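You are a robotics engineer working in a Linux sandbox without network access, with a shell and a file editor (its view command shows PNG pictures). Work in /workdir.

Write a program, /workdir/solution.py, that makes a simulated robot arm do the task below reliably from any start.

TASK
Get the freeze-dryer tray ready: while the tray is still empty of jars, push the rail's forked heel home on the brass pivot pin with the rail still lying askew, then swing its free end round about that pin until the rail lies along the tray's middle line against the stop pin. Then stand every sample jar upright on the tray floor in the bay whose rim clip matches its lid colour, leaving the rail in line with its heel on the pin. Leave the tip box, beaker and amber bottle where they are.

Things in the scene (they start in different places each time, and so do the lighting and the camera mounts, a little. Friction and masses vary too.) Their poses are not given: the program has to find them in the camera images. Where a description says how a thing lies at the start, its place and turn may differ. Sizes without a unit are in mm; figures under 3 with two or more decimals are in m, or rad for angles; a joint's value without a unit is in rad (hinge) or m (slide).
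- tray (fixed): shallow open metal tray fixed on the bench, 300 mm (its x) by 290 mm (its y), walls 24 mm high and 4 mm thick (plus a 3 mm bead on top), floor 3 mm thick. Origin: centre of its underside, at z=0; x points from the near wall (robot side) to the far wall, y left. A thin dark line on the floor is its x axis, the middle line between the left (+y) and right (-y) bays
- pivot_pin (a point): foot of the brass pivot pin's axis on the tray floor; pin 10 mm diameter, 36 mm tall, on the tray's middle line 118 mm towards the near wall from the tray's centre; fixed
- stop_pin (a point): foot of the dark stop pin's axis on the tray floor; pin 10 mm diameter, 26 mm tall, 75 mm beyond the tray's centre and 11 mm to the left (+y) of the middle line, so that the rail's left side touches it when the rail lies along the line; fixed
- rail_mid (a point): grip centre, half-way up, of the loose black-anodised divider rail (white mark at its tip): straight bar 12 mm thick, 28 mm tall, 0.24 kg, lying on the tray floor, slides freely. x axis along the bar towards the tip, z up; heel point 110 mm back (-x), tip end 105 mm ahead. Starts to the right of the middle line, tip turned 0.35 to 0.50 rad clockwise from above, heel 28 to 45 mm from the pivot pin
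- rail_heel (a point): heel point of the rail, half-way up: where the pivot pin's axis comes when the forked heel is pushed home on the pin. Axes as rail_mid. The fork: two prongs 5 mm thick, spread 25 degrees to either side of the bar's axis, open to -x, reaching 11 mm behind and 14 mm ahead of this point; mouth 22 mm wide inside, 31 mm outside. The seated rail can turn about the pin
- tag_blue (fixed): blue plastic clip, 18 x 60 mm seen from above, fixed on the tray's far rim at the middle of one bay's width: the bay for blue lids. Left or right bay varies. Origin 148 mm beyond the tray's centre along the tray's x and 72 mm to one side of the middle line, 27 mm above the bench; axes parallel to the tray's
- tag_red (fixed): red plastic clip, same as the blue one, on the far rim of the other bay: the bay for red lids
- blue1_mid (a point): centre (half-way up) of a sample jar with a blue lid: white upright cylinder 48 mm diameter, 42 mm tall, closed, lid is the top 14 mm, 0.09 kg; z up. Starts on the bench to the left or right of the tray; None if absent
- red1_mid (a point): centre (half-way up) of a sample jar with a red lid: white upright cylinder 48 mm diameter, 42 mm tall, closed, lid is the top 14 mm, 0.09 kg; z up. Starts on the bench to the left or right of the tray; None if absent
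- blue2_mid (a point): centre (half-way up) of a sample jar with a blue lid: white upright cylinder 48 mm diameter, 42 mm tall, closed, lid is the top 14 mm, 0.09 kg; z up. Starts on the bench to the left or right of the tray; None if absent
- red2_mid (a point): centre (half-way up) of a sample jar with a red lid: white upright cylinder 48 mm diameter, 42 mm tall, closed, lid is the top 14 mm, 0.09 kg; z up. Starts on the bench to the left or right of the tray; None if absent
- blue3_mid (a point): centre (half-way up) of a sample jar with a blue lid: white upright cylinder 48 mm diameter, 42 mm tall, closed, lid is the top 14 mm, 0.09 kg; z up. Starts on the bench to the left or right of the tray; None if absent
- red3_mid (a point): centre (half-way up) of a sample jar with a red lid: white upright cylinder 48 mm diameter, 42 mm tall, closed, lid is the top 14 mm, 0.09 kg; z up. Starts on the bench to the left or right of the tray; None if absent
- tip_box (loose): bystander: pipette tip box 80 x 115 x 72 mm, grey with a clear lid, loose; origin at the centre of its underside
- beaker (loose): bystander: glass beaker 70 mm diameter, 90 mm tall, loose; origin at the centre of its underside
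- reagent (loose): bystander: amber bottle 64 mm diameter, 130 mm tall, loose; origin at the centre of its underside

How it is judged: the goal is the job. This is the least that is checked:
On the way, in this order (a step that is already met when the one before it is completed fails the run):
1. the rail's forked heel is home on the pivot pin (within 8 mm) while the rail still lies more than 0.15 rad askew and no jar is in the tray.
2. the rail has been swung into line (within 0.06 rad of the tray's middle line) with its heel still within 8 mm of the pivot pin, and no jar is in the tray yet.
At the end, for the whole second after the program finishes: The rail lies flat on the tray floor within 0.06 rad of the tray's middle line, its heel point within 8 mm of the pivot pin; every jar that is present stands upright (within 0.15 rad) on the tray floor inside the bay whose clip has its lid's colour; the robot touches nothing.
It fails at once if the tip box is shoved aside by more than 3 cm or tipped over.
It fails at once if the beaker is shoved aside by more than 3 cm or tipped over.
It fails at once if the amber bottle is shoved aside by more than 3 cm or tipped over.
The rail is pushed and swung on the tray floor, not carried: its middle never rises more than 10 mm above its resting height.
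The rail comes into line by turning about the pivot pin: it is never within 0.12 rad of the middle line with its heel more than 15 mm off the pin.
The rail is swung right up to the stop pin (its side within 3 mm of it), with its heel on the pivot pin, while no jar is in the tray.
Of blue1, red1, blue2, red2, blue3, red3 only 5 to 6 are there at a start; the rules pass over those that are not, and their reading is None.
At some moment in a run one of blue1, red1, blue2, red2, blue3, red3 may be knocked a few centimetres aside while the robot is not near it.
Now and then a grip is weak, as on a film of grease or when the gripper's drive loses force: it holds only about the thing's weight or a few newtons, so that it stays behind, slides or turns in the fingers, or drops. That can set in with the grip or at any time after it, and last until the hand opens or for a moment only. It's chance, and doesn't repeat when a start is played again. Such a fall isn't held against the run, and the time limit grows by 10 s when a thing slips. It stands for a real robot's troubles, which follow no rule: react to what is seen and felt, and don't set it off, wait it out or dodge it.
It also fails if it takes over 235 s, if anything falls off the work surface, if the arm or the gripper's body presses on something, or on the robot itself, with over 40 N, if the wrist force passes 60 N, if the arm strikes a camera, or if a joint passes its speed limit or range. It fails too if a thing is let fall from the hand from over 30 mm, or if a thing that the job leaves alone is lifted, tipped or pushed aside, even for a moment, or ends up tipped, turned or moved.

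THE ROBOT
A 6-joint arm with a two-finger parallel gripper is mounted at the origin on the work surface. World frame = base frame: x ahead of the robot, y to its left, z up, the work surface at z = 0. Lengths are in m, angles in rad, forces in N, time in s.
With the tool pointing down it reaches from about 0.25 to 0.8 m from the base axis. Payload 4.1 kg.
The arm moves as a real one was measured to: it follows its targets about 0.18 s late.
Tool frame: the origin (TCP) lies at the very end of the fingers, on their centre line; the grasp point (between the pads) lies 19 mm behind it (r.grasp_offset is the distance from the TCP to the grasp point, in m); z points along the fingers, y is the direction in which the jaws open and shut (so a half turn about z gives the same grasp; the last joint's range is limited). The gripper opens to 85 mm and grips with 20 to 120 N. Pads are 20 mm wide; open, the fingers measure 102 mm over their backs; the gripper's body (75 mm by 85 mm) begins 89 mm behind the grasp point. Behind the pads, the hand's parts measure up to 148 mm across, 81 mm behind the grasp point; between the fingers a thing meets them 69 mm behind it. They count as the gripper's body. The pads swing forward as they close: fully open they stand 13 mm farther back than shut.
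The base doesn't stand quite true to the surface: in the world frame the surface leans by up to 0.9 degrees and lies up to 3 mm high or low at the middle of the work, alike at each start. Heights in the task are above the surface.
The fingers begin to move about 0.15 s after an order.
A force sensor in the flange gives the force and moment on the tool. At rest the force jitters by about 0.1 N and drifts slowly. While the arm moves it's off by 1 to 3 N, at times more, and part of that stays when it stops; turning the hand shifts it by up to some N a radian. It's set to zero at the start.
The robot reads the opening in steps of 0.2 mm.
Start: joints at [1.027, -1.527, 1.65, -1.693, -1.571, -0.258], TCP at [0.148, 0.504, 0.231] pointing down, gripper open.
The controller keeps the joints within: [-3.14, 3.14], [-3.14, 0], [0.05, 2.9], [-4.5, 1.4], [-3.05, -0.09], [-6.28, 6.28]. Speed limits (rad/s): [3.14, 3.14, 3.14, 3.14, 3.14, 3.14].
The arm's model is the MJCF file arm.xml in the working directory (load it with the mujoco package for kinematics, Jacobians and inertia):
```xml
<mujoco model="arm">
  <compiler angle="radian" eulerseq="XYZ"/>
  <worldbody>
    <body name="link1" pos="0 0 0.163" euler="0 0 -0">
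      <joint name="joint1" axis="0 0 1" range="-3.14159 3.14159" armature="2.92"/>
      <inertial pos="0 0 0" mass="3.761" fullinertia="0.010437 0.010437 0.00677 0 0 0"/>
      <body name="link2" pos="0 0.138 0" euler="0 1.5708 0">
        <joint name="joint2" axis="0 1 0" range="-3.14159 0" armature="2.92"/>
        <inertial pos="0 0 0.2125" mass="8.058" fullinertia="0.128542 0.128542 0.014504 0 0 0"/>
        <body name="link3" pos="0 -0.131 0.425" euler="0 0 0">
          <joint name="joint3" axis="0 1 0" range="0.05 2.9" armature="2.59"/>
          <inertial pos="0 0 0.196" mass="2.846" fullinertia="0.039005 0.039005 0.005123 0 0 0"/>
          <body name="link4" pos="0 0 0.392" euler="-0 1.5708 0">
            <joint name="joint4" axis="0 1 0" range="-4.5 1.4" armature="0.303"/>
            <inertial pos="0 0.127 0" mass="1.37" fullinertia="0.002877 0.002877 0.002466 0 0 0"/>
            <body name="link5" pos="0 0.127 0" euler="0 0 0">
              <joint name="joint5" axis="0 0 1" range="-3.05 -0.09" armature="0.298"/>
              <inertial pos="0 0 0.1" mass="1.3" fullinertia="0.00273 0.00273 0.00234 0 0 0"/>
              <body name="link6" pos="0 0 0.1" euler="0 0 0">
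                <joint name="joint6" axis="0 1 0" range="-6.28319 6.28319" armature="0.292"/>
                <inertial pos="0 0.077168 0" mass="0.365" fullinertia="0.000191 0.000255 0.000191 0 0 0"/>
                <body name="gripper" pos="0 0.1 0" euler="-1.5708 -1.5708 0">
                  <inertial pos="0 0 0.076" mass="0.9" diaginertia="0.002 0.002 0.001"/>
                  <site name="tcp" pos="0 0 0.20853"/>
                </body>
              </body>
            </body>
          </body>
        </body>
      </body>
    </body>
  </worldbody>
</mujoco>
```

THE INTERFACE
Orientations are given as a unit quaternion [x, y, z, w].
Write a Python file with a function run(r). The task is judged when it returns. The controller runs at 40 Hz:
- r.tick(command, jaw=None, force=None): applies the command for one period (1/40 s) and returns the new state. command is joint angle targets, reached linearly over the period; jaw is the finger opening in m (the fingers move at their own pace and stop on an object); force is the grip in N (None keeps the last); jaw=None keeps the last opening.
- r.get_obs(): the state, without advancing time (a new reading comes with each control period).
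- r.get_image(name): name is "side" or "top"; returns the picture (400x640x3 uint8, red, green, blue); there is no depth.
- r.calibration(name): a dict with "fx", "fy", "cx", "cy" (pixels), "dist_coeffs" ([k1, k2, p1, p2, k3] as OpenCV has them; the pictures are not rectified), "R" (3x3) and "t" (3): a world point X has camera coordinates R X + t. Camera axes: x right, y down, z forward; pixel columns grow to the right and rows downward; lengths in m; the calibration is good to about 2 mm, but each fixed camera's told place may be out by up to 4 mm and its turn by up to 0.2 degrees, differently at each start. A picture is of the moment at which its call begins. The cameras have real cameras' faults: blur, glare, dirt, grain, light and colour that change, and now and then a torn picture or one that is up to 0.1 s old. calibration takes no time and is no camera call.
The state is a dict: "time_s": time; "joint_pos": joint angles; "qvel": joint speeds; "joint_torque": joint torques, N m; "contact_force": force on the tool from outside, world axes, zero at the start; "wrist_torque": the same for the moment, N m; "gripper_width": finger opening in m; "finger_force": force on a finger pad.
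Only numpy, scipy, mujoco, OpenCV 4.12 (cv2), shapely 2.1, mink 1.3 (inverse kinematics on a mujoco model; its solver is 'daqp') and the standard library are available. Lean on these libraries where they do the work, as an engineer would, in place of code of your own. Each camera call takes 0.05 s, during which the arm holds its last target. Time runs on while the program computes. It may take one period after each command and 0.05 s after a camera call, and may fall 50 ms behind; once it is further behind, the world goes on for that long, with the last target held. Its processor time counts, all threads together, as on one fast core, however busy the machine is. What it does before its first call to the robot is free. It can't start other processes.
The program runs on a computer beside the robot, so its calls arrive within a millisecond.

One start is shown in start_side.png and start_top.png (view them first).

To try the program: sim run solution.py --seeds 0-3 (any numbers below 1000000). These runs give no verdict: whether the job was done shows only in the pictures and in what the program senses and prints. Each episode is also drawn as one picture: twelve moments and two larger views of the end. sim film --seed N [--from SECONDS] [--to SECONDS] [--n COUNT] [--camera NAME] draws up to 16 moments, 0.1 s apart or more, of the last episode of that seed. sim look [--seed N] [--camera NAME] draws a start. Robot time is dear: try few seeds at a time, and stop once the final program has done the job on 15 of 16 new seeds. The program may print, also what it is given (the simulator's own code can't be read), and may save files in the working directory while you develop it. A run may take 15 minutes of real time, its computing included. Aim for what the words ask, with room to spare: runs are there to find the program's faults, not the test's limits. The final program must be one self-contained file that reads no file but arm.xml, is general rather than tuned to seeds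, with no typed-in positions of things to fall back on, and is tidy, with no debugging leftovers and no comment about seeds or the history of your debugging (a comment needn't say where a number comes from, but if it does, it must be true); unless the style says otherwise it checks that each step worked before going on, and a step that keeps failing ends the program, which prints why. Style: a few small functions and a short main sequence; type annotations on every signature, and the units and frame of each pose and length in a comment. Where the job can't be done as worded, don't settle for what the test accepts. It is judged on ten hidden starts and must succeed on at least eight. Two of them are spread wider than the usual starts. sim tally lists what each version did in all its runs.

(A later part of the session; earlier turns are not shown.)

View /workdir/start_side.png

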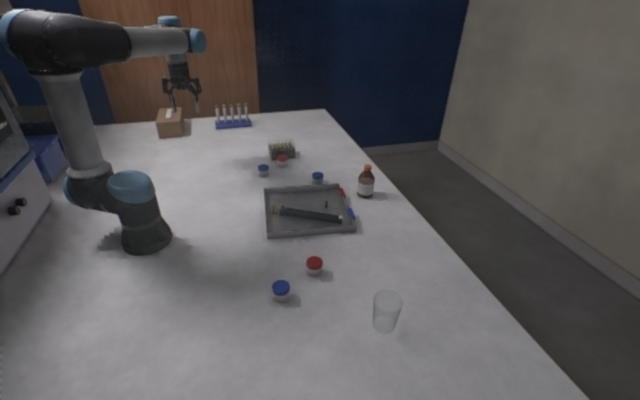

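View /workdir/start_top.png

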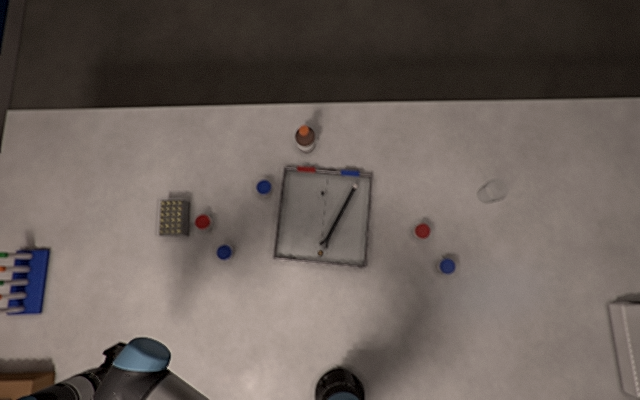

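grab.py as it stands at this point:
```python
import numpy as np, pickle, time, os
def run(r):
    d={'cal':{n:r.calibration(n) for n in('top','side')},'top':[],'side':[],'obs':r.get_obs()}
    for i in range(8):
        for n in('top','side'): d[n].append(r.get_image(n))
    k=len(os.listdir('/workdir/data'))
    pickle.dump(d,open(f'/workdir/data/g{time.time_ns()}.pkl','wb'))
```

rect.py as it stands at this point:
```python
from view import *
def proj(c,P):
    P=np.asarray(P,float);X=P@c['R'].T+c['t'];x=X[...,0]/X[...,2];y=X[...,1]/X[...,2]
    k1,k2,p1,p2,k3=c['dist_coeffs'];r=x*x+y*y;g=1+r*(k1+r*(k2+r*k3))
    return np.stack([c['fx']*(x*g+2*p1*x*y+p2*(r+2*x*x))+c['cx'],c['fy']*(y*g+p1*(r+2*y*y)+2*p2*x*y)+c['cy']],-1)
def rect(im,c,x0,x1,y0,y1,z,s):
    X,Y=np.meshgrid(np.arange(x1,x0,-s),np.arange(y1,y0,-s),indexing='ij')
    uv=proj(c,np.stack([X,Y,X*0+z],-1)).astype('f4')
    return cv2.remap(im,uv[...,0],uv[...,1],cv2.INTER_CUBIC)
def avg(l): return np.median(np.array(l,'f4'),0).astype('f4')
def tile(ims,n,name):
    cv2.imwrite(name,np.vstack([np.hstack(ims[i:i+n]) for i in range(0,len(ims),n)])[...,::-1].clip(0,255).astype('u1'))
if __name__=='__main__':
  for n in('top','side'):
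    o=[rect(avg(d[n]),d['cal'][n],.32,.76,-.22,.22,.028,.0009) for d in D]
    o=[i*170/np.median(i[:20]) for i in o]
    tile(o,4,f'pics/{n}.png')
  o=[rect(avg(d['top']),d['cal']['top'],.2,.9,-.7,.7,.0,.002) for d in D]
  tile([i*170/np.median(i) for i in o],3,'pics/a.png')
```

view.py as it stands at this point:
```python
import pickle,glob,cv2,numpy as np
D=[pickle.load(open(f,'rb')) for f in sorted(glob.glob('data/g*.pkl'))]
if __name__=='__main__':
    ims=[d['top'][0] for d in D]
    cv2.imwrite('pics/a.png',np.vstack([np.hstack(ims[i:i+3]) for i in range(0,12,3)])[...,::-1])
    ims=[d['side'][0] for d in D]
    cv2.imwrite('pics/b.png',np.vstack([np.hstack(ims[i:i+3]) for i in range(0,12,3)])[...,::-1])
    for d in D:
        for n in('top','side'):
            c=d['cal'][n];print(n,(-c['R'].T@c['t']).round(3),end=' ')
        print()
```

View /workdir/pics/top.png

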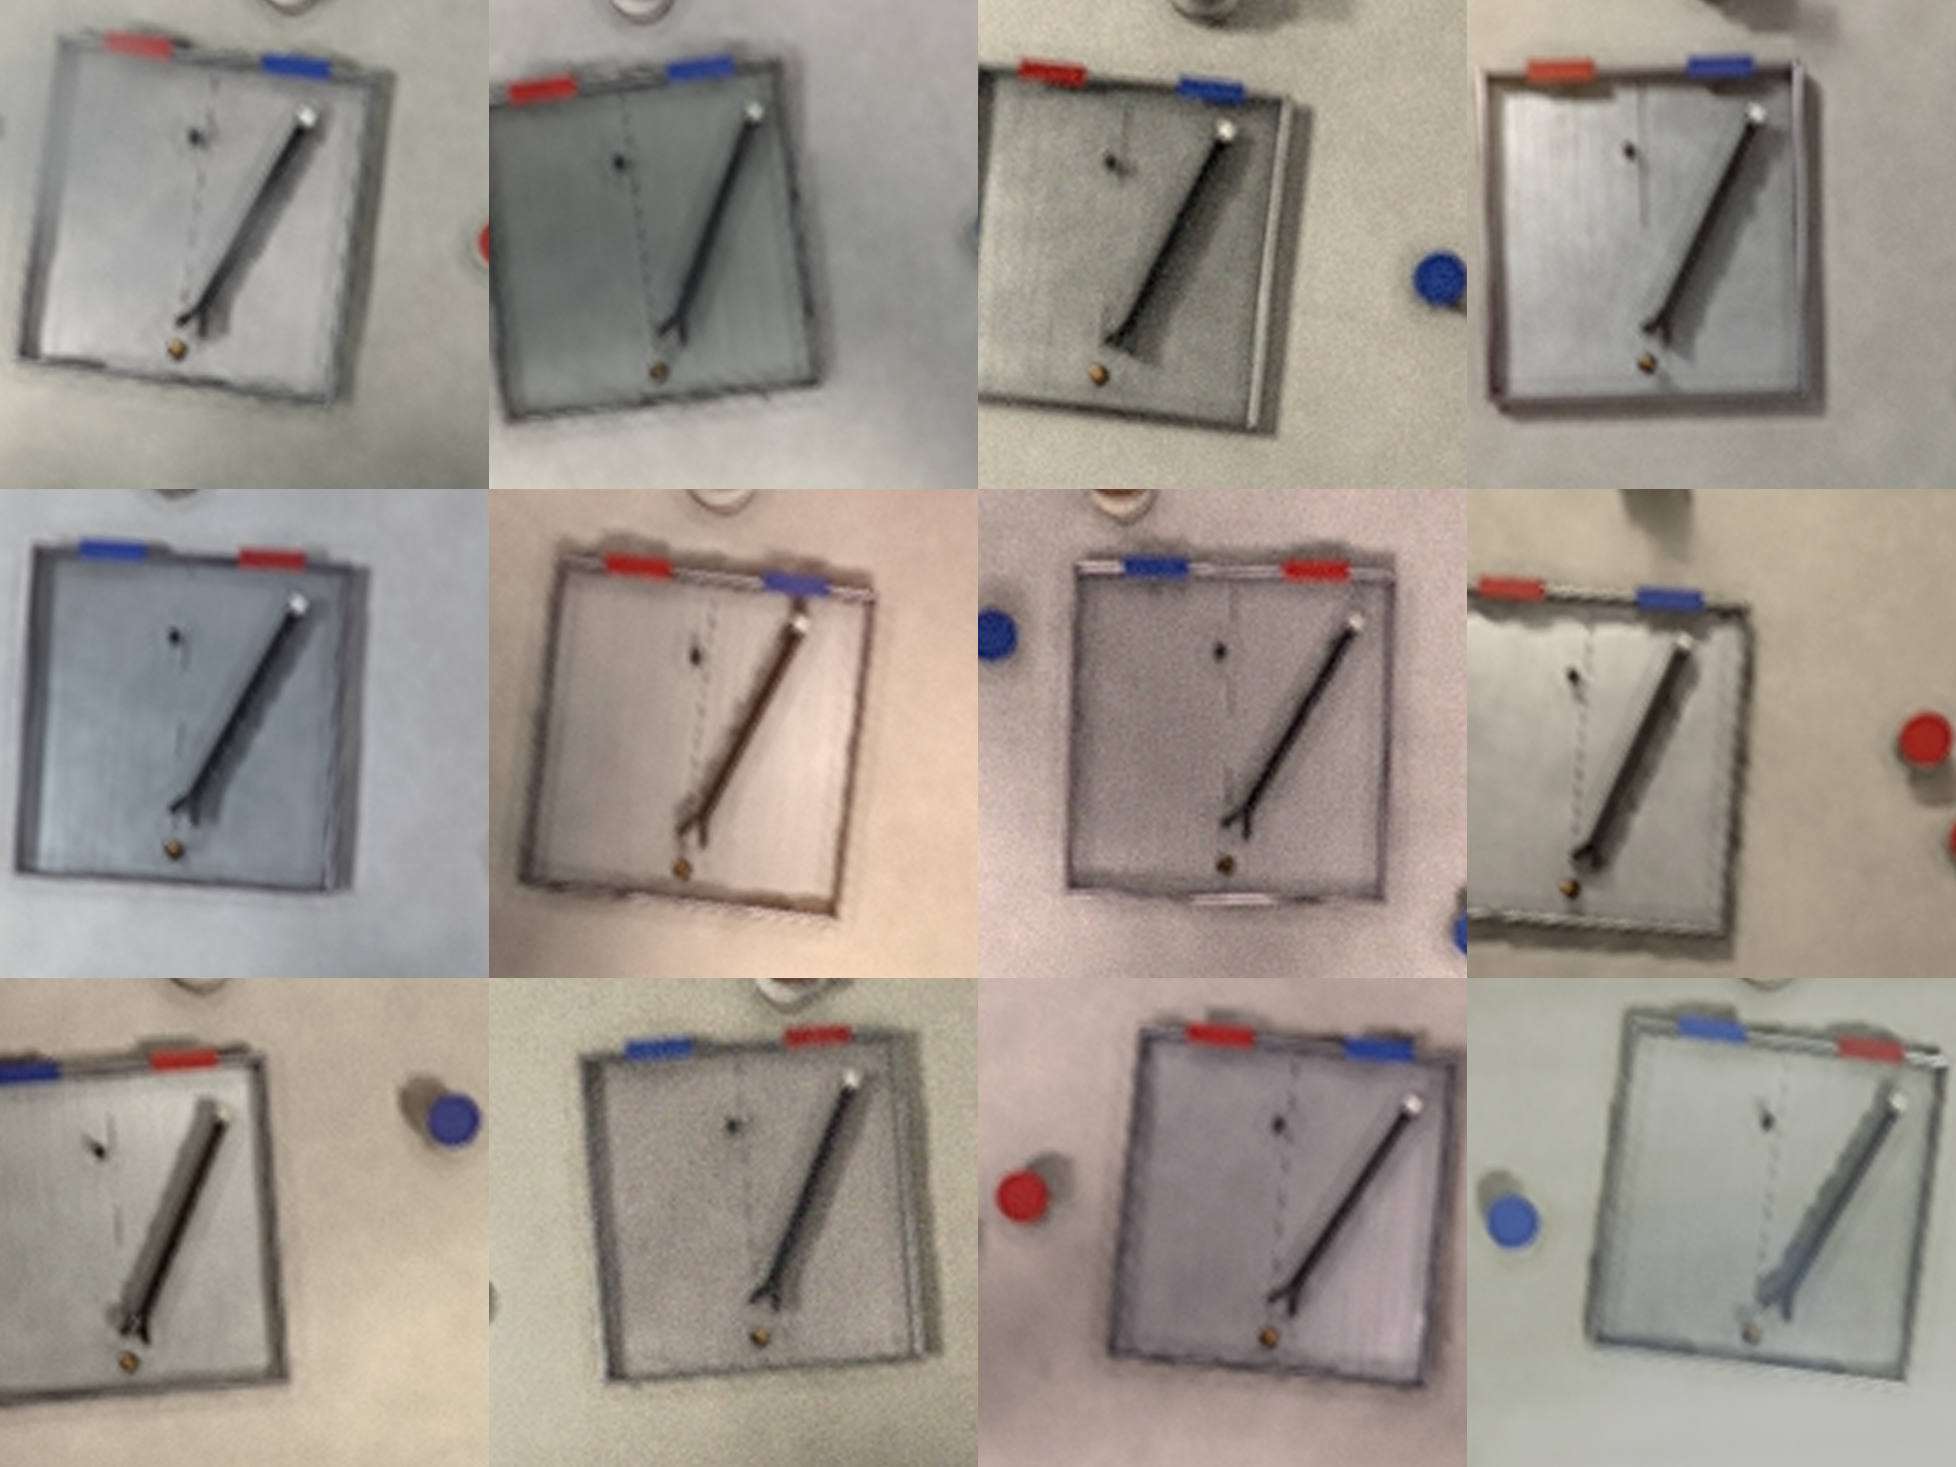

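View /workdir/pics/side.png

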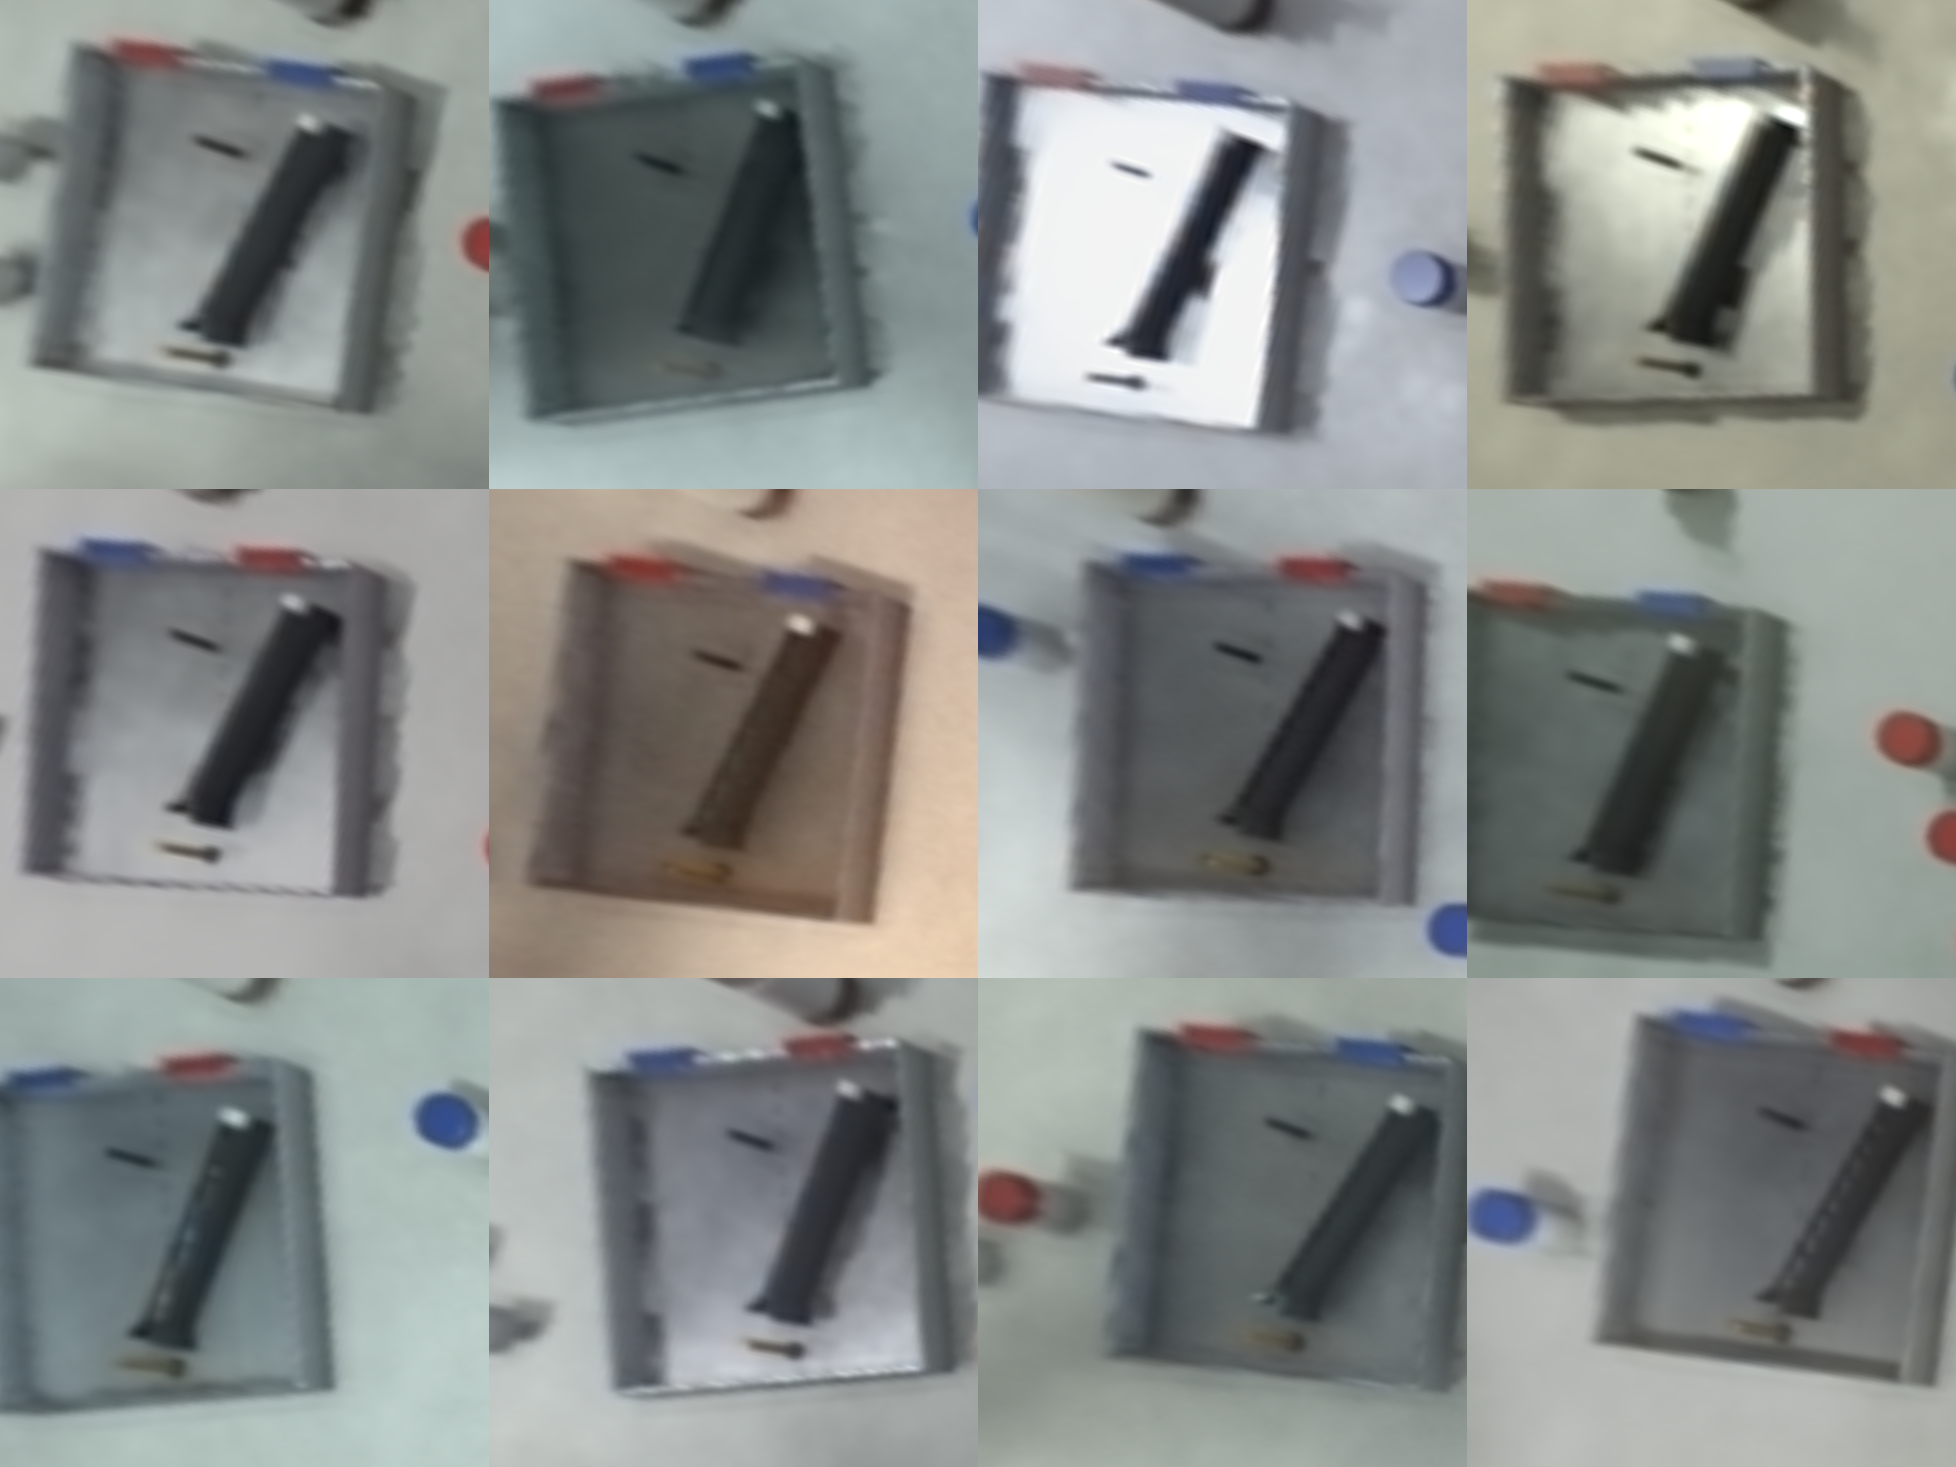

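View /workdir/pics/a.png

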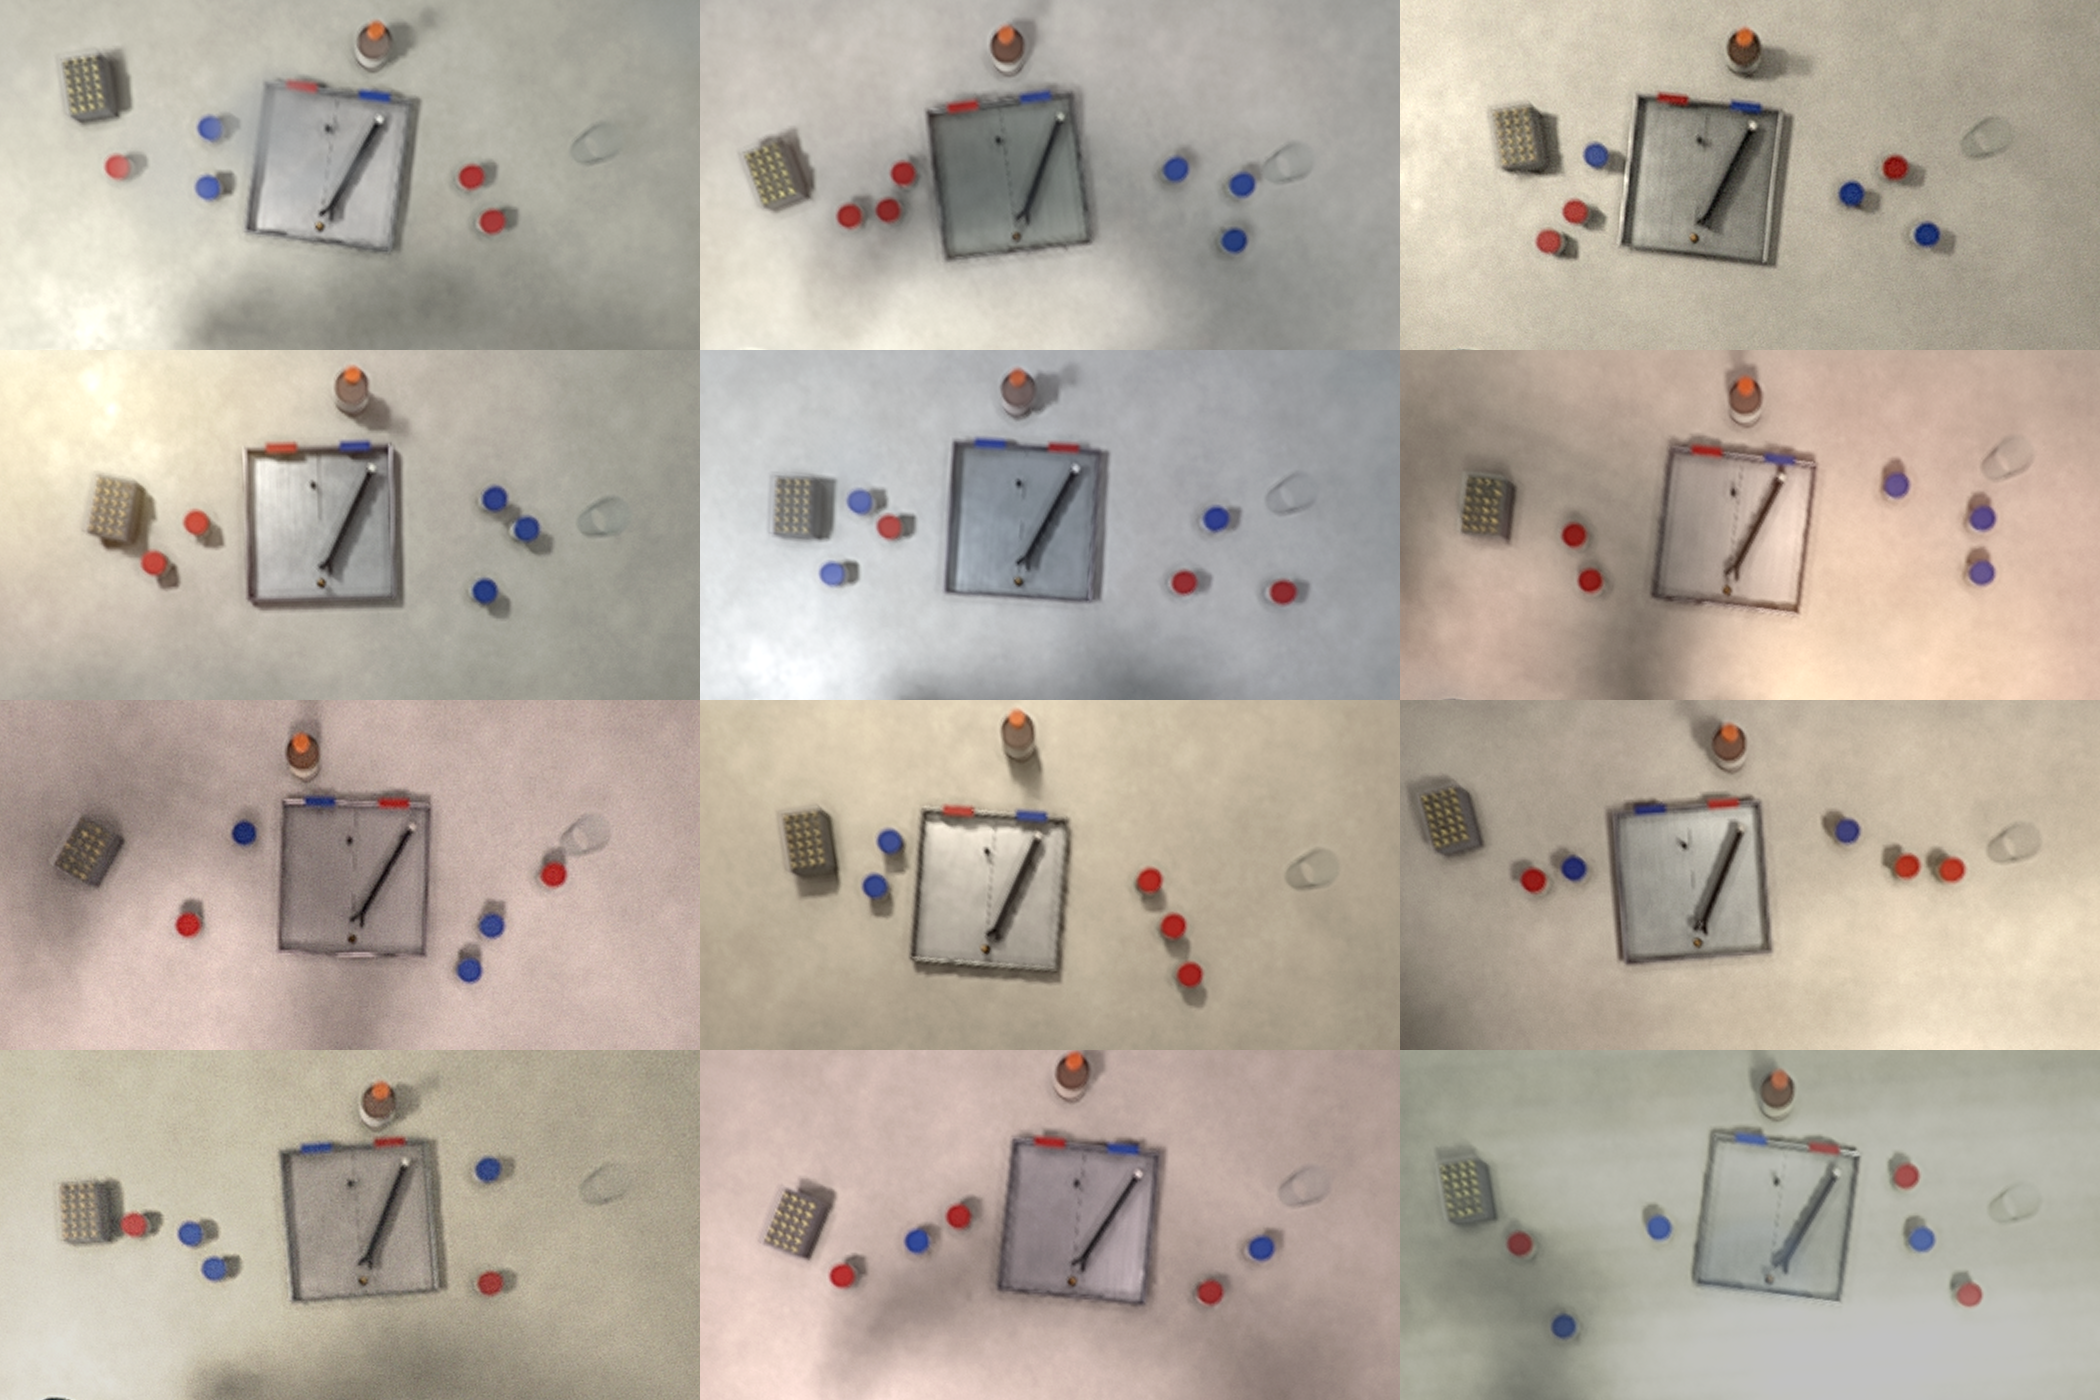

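```bash
cd /workdir; sed -i 's/range(8)/range(5)/' grab.py; sim run grab.py --seeds 12-35 | grep -c ran; cat > t1.py <<'E'
from rect import *
o=[rect(avg(d['top']),d['cal']['top'],.2,.95,-.7,.7,.035,.0028) for d in D[12:]]
tile([i*170/np.median(i) for i in o],4,'pics/a.png')
o=[]
for d in D[:1]+D[3:6]+D[11:12]:
  for n in('top','side'):
    im=rect(avg(d[n]),d['cal'][n],.2,.95,-.7,.7,.035,.0028)
    im=im/np.median(im.reshape(-1,3),0); R,G,B=im.transpose(2,0,1); L=im.mean(2)+.15
    red=(R-G-1.5*np.maximum(G-B,0))/L; blue=(B-np.maximum(R,G))/L; org=np.minimum(R-G,G-B)/L
    g=np.log(im.mean(2)+.05);h=cv2.GaussianBlur(g,(0,0),3)-cv2.GaussianBlur(g,(0,0),.8)
    o+=[np.dstack([red,org*2,blue])*400,np.dstack([h]*3)*1500+60]
tile(o,4,'pics/b.png')
E
python3 t1.py
```

View /workdir/pics/a.png

View /workdir/pics/b.png

```text
24
/workdir/t1.py:10: RuntimeWarning: invalid value encountered in log
  g=np.log(im.mean(2)+.05);h=cv2.GaussianBlur(g,(0,0),3)-cv2.GaussianBlur(g,(0,0),.8)
/workdir/rect.py:12: RuntimeWarning: invalid value encountered in cast
  cv2.imwrite(name,np.vstack([np.hstack(ims[i:i+n]) for i in range(0,len(ims),n)])[...,::-1].clip(0,255).astype('u1'))
```

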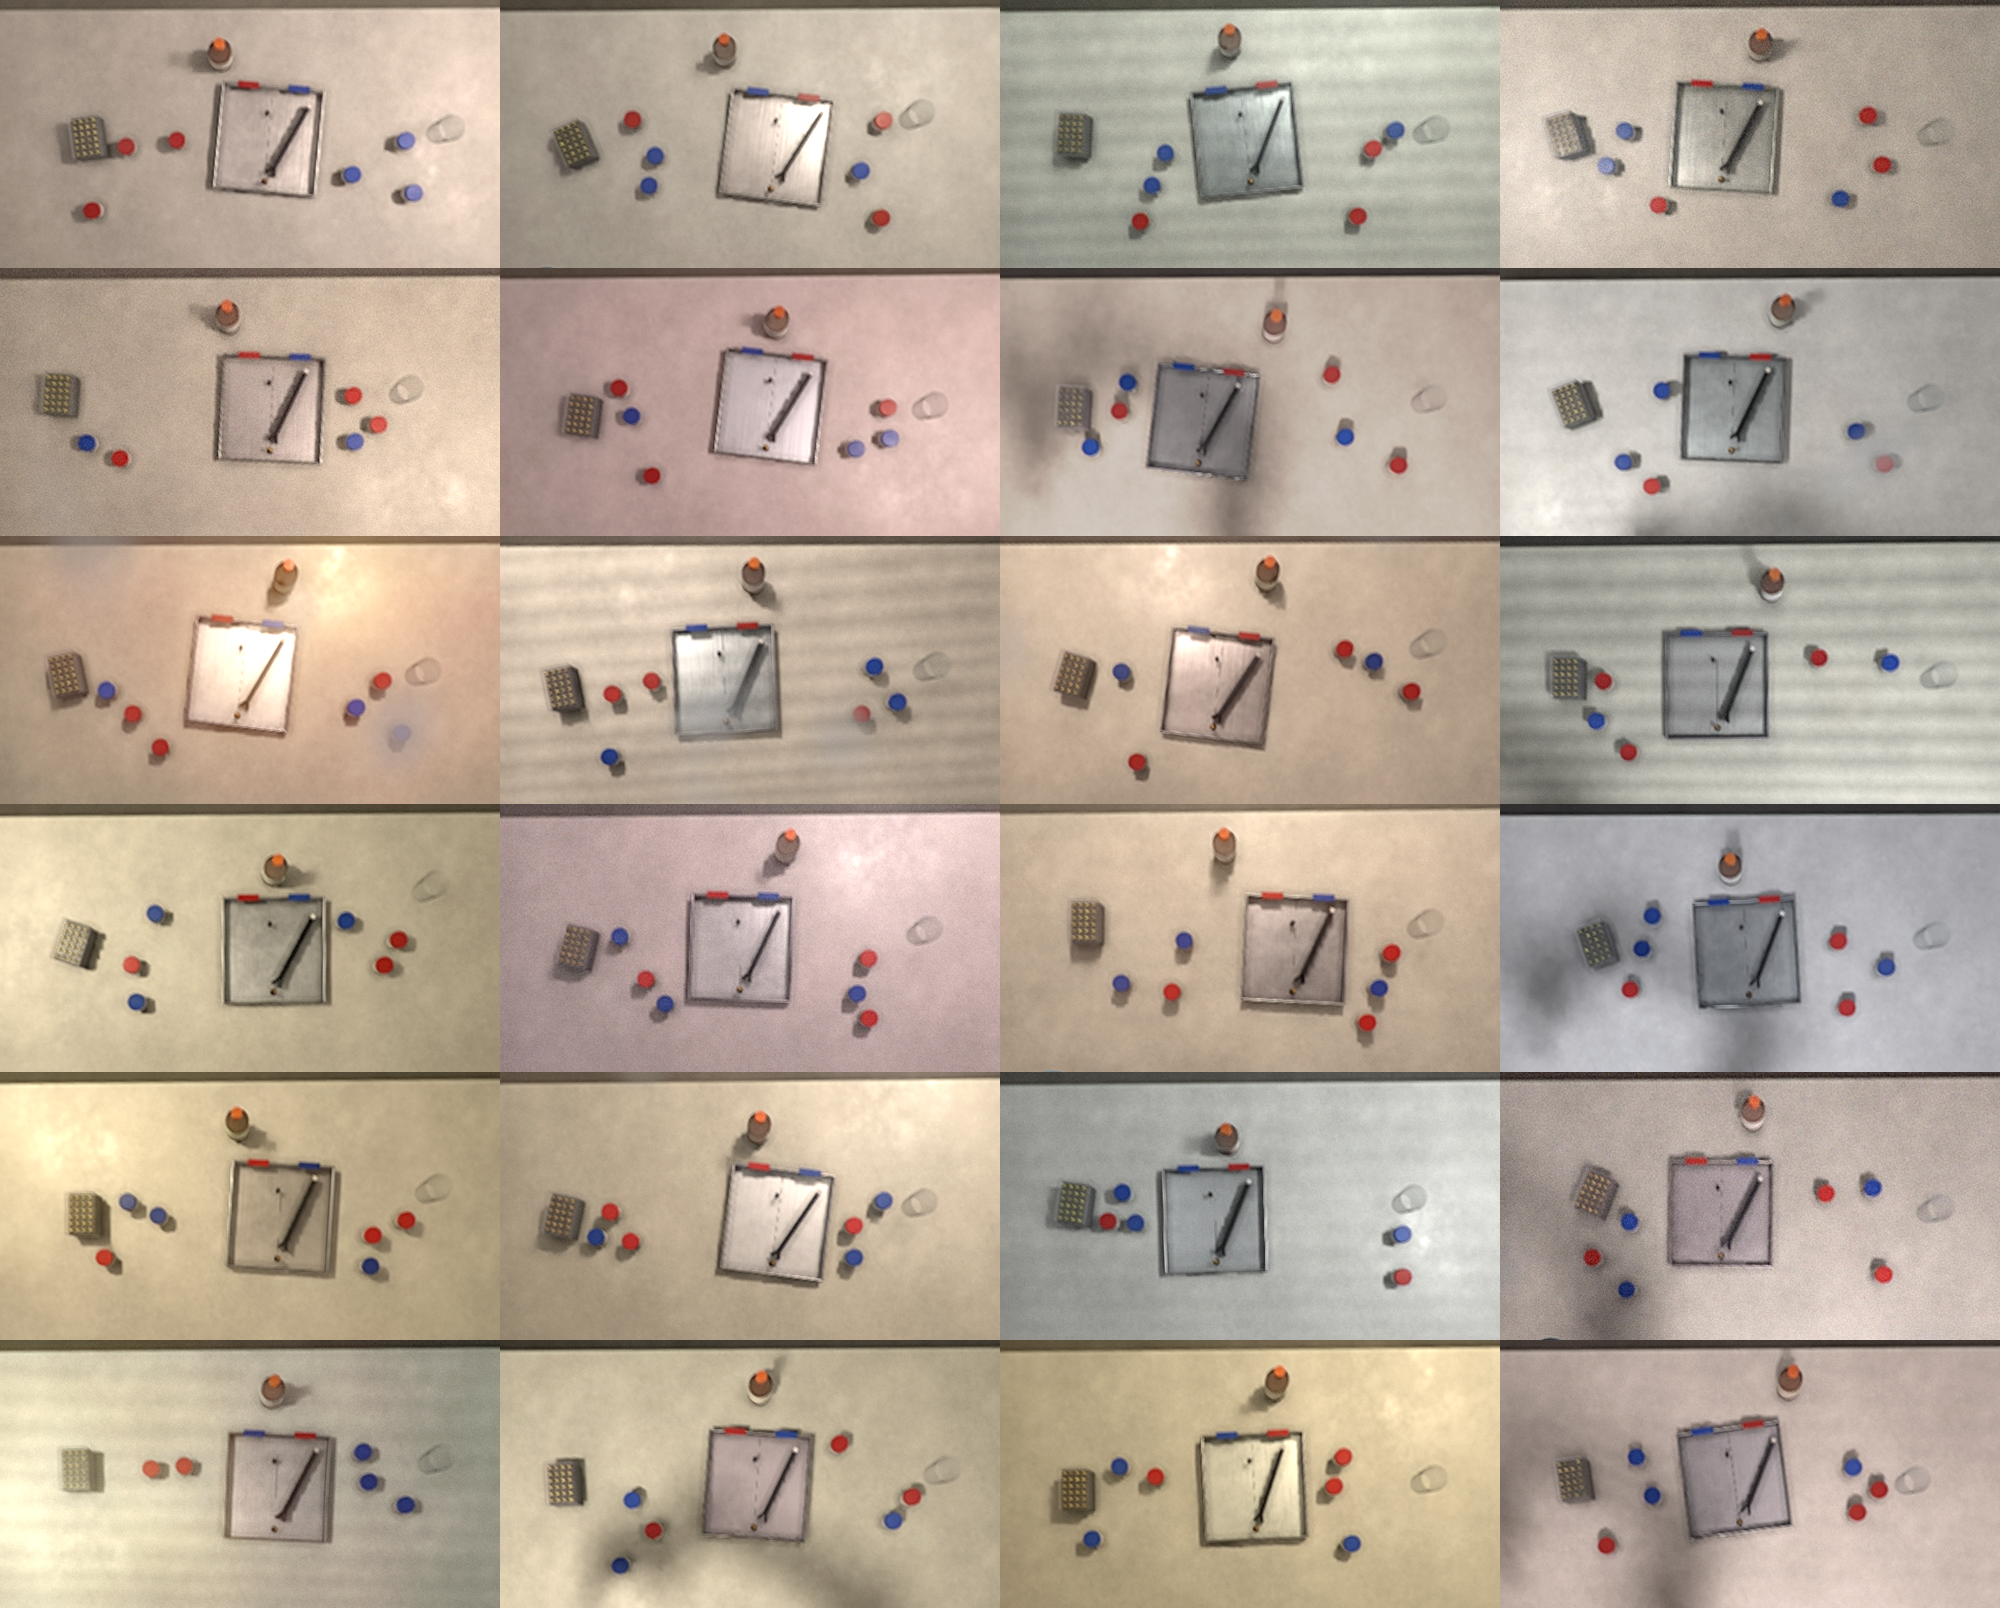

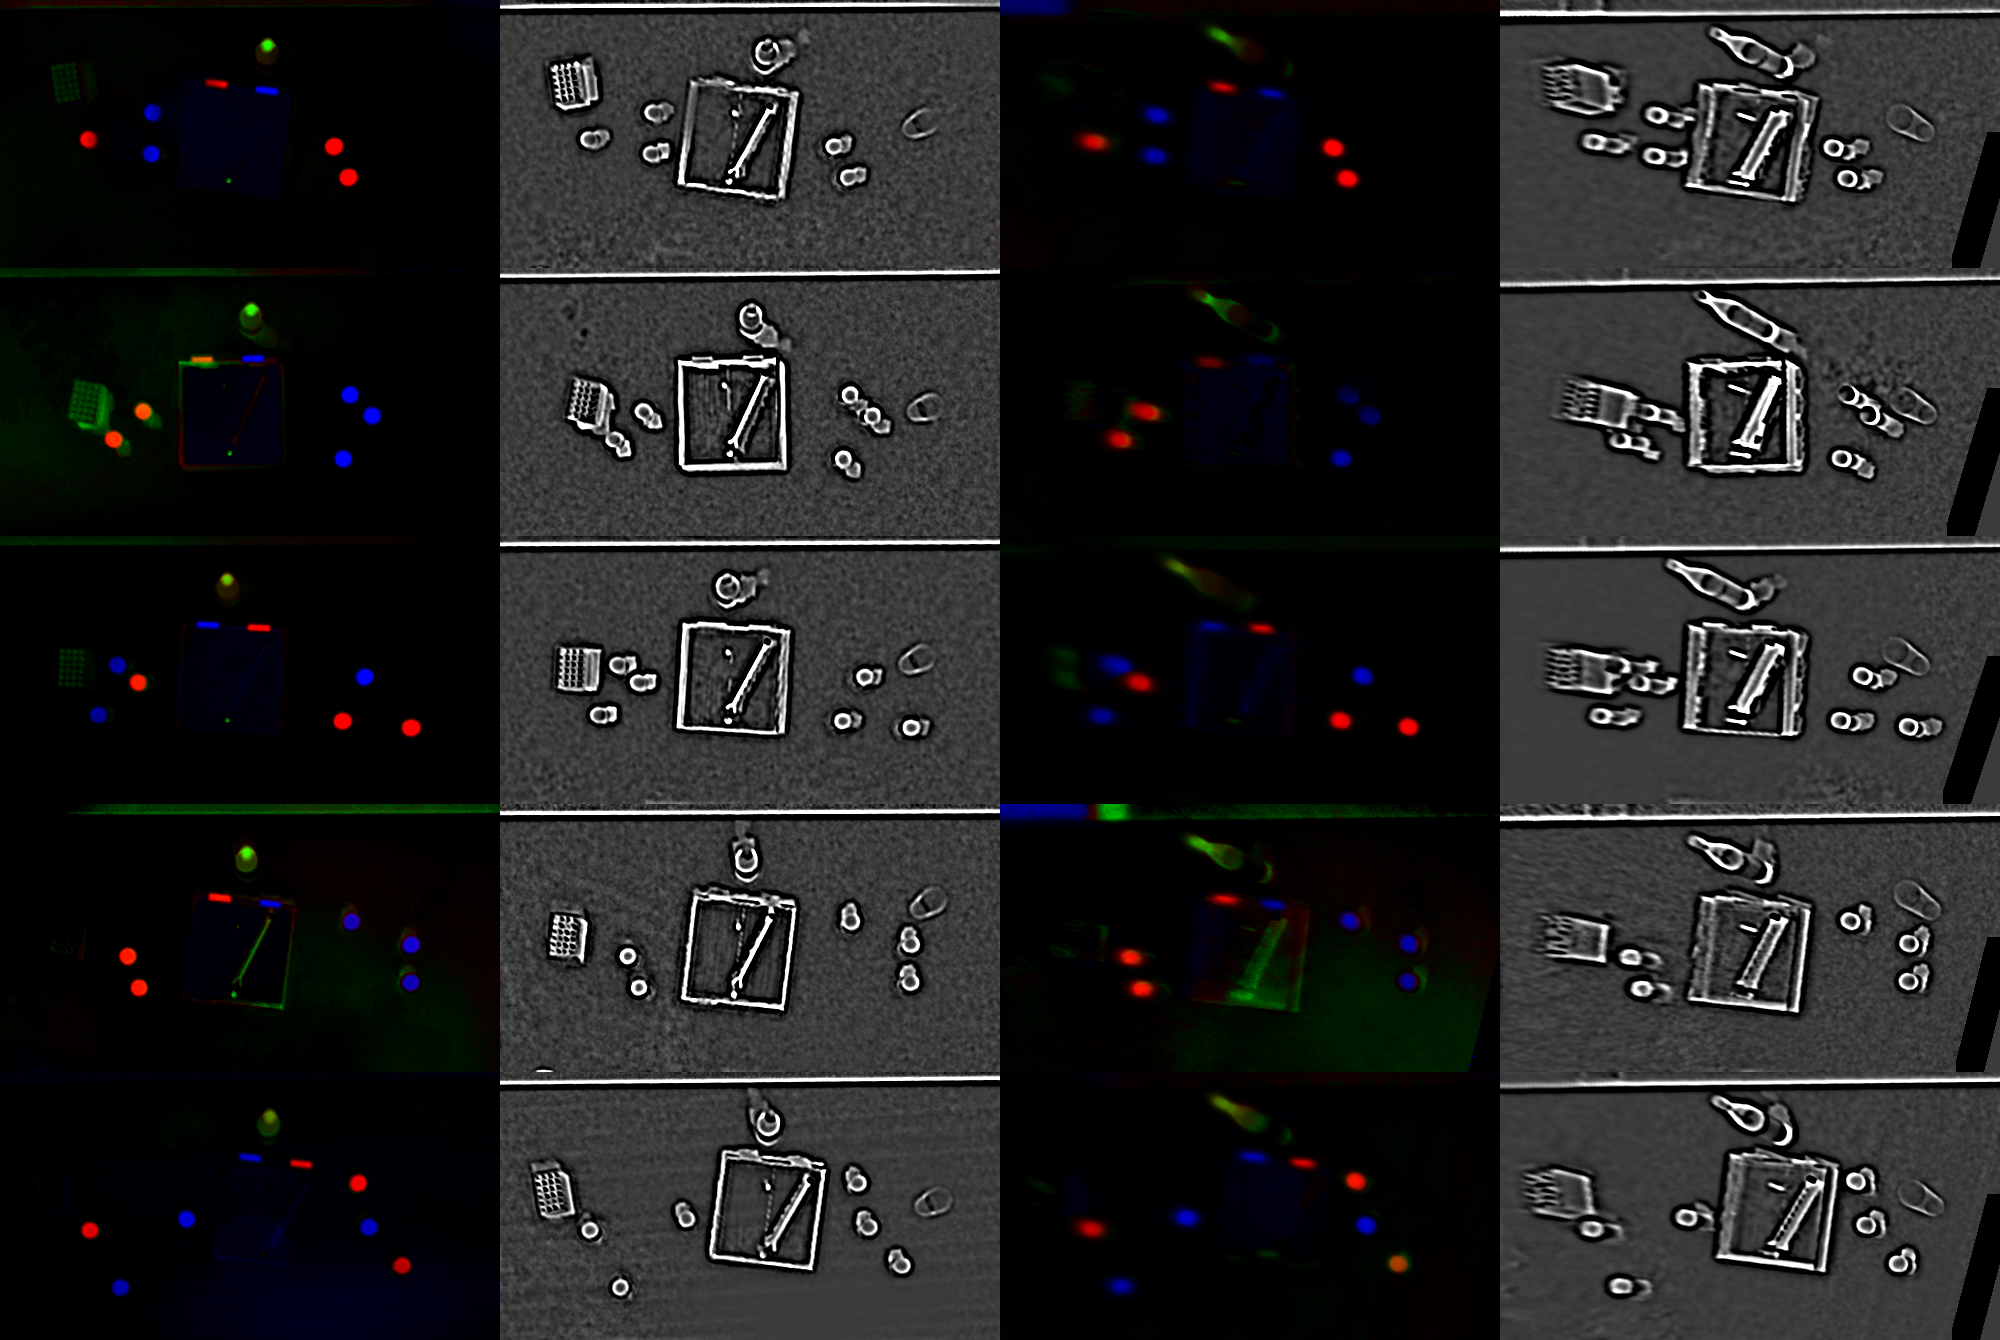

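```bash
cd /workdir; cat > t2.py <<'E'
from rect import *
o=[]
for d in D[:]:
    im=rect(avg(d['top']),d['cal']['top'],.42,.78,.36,.62,.06,.0013)
    o.append(im*150/np.median(im))
tile(o,9,'pics/a.png')
E
python3 t2.py; sim look --seed 3 --camera side; sim look --camera foo
```

View /workdir/pics/a.png

View /workdir/pics/look_1.png

```text
picture: /workdir/pics/look_2.png
refused: cameras: side, top
```

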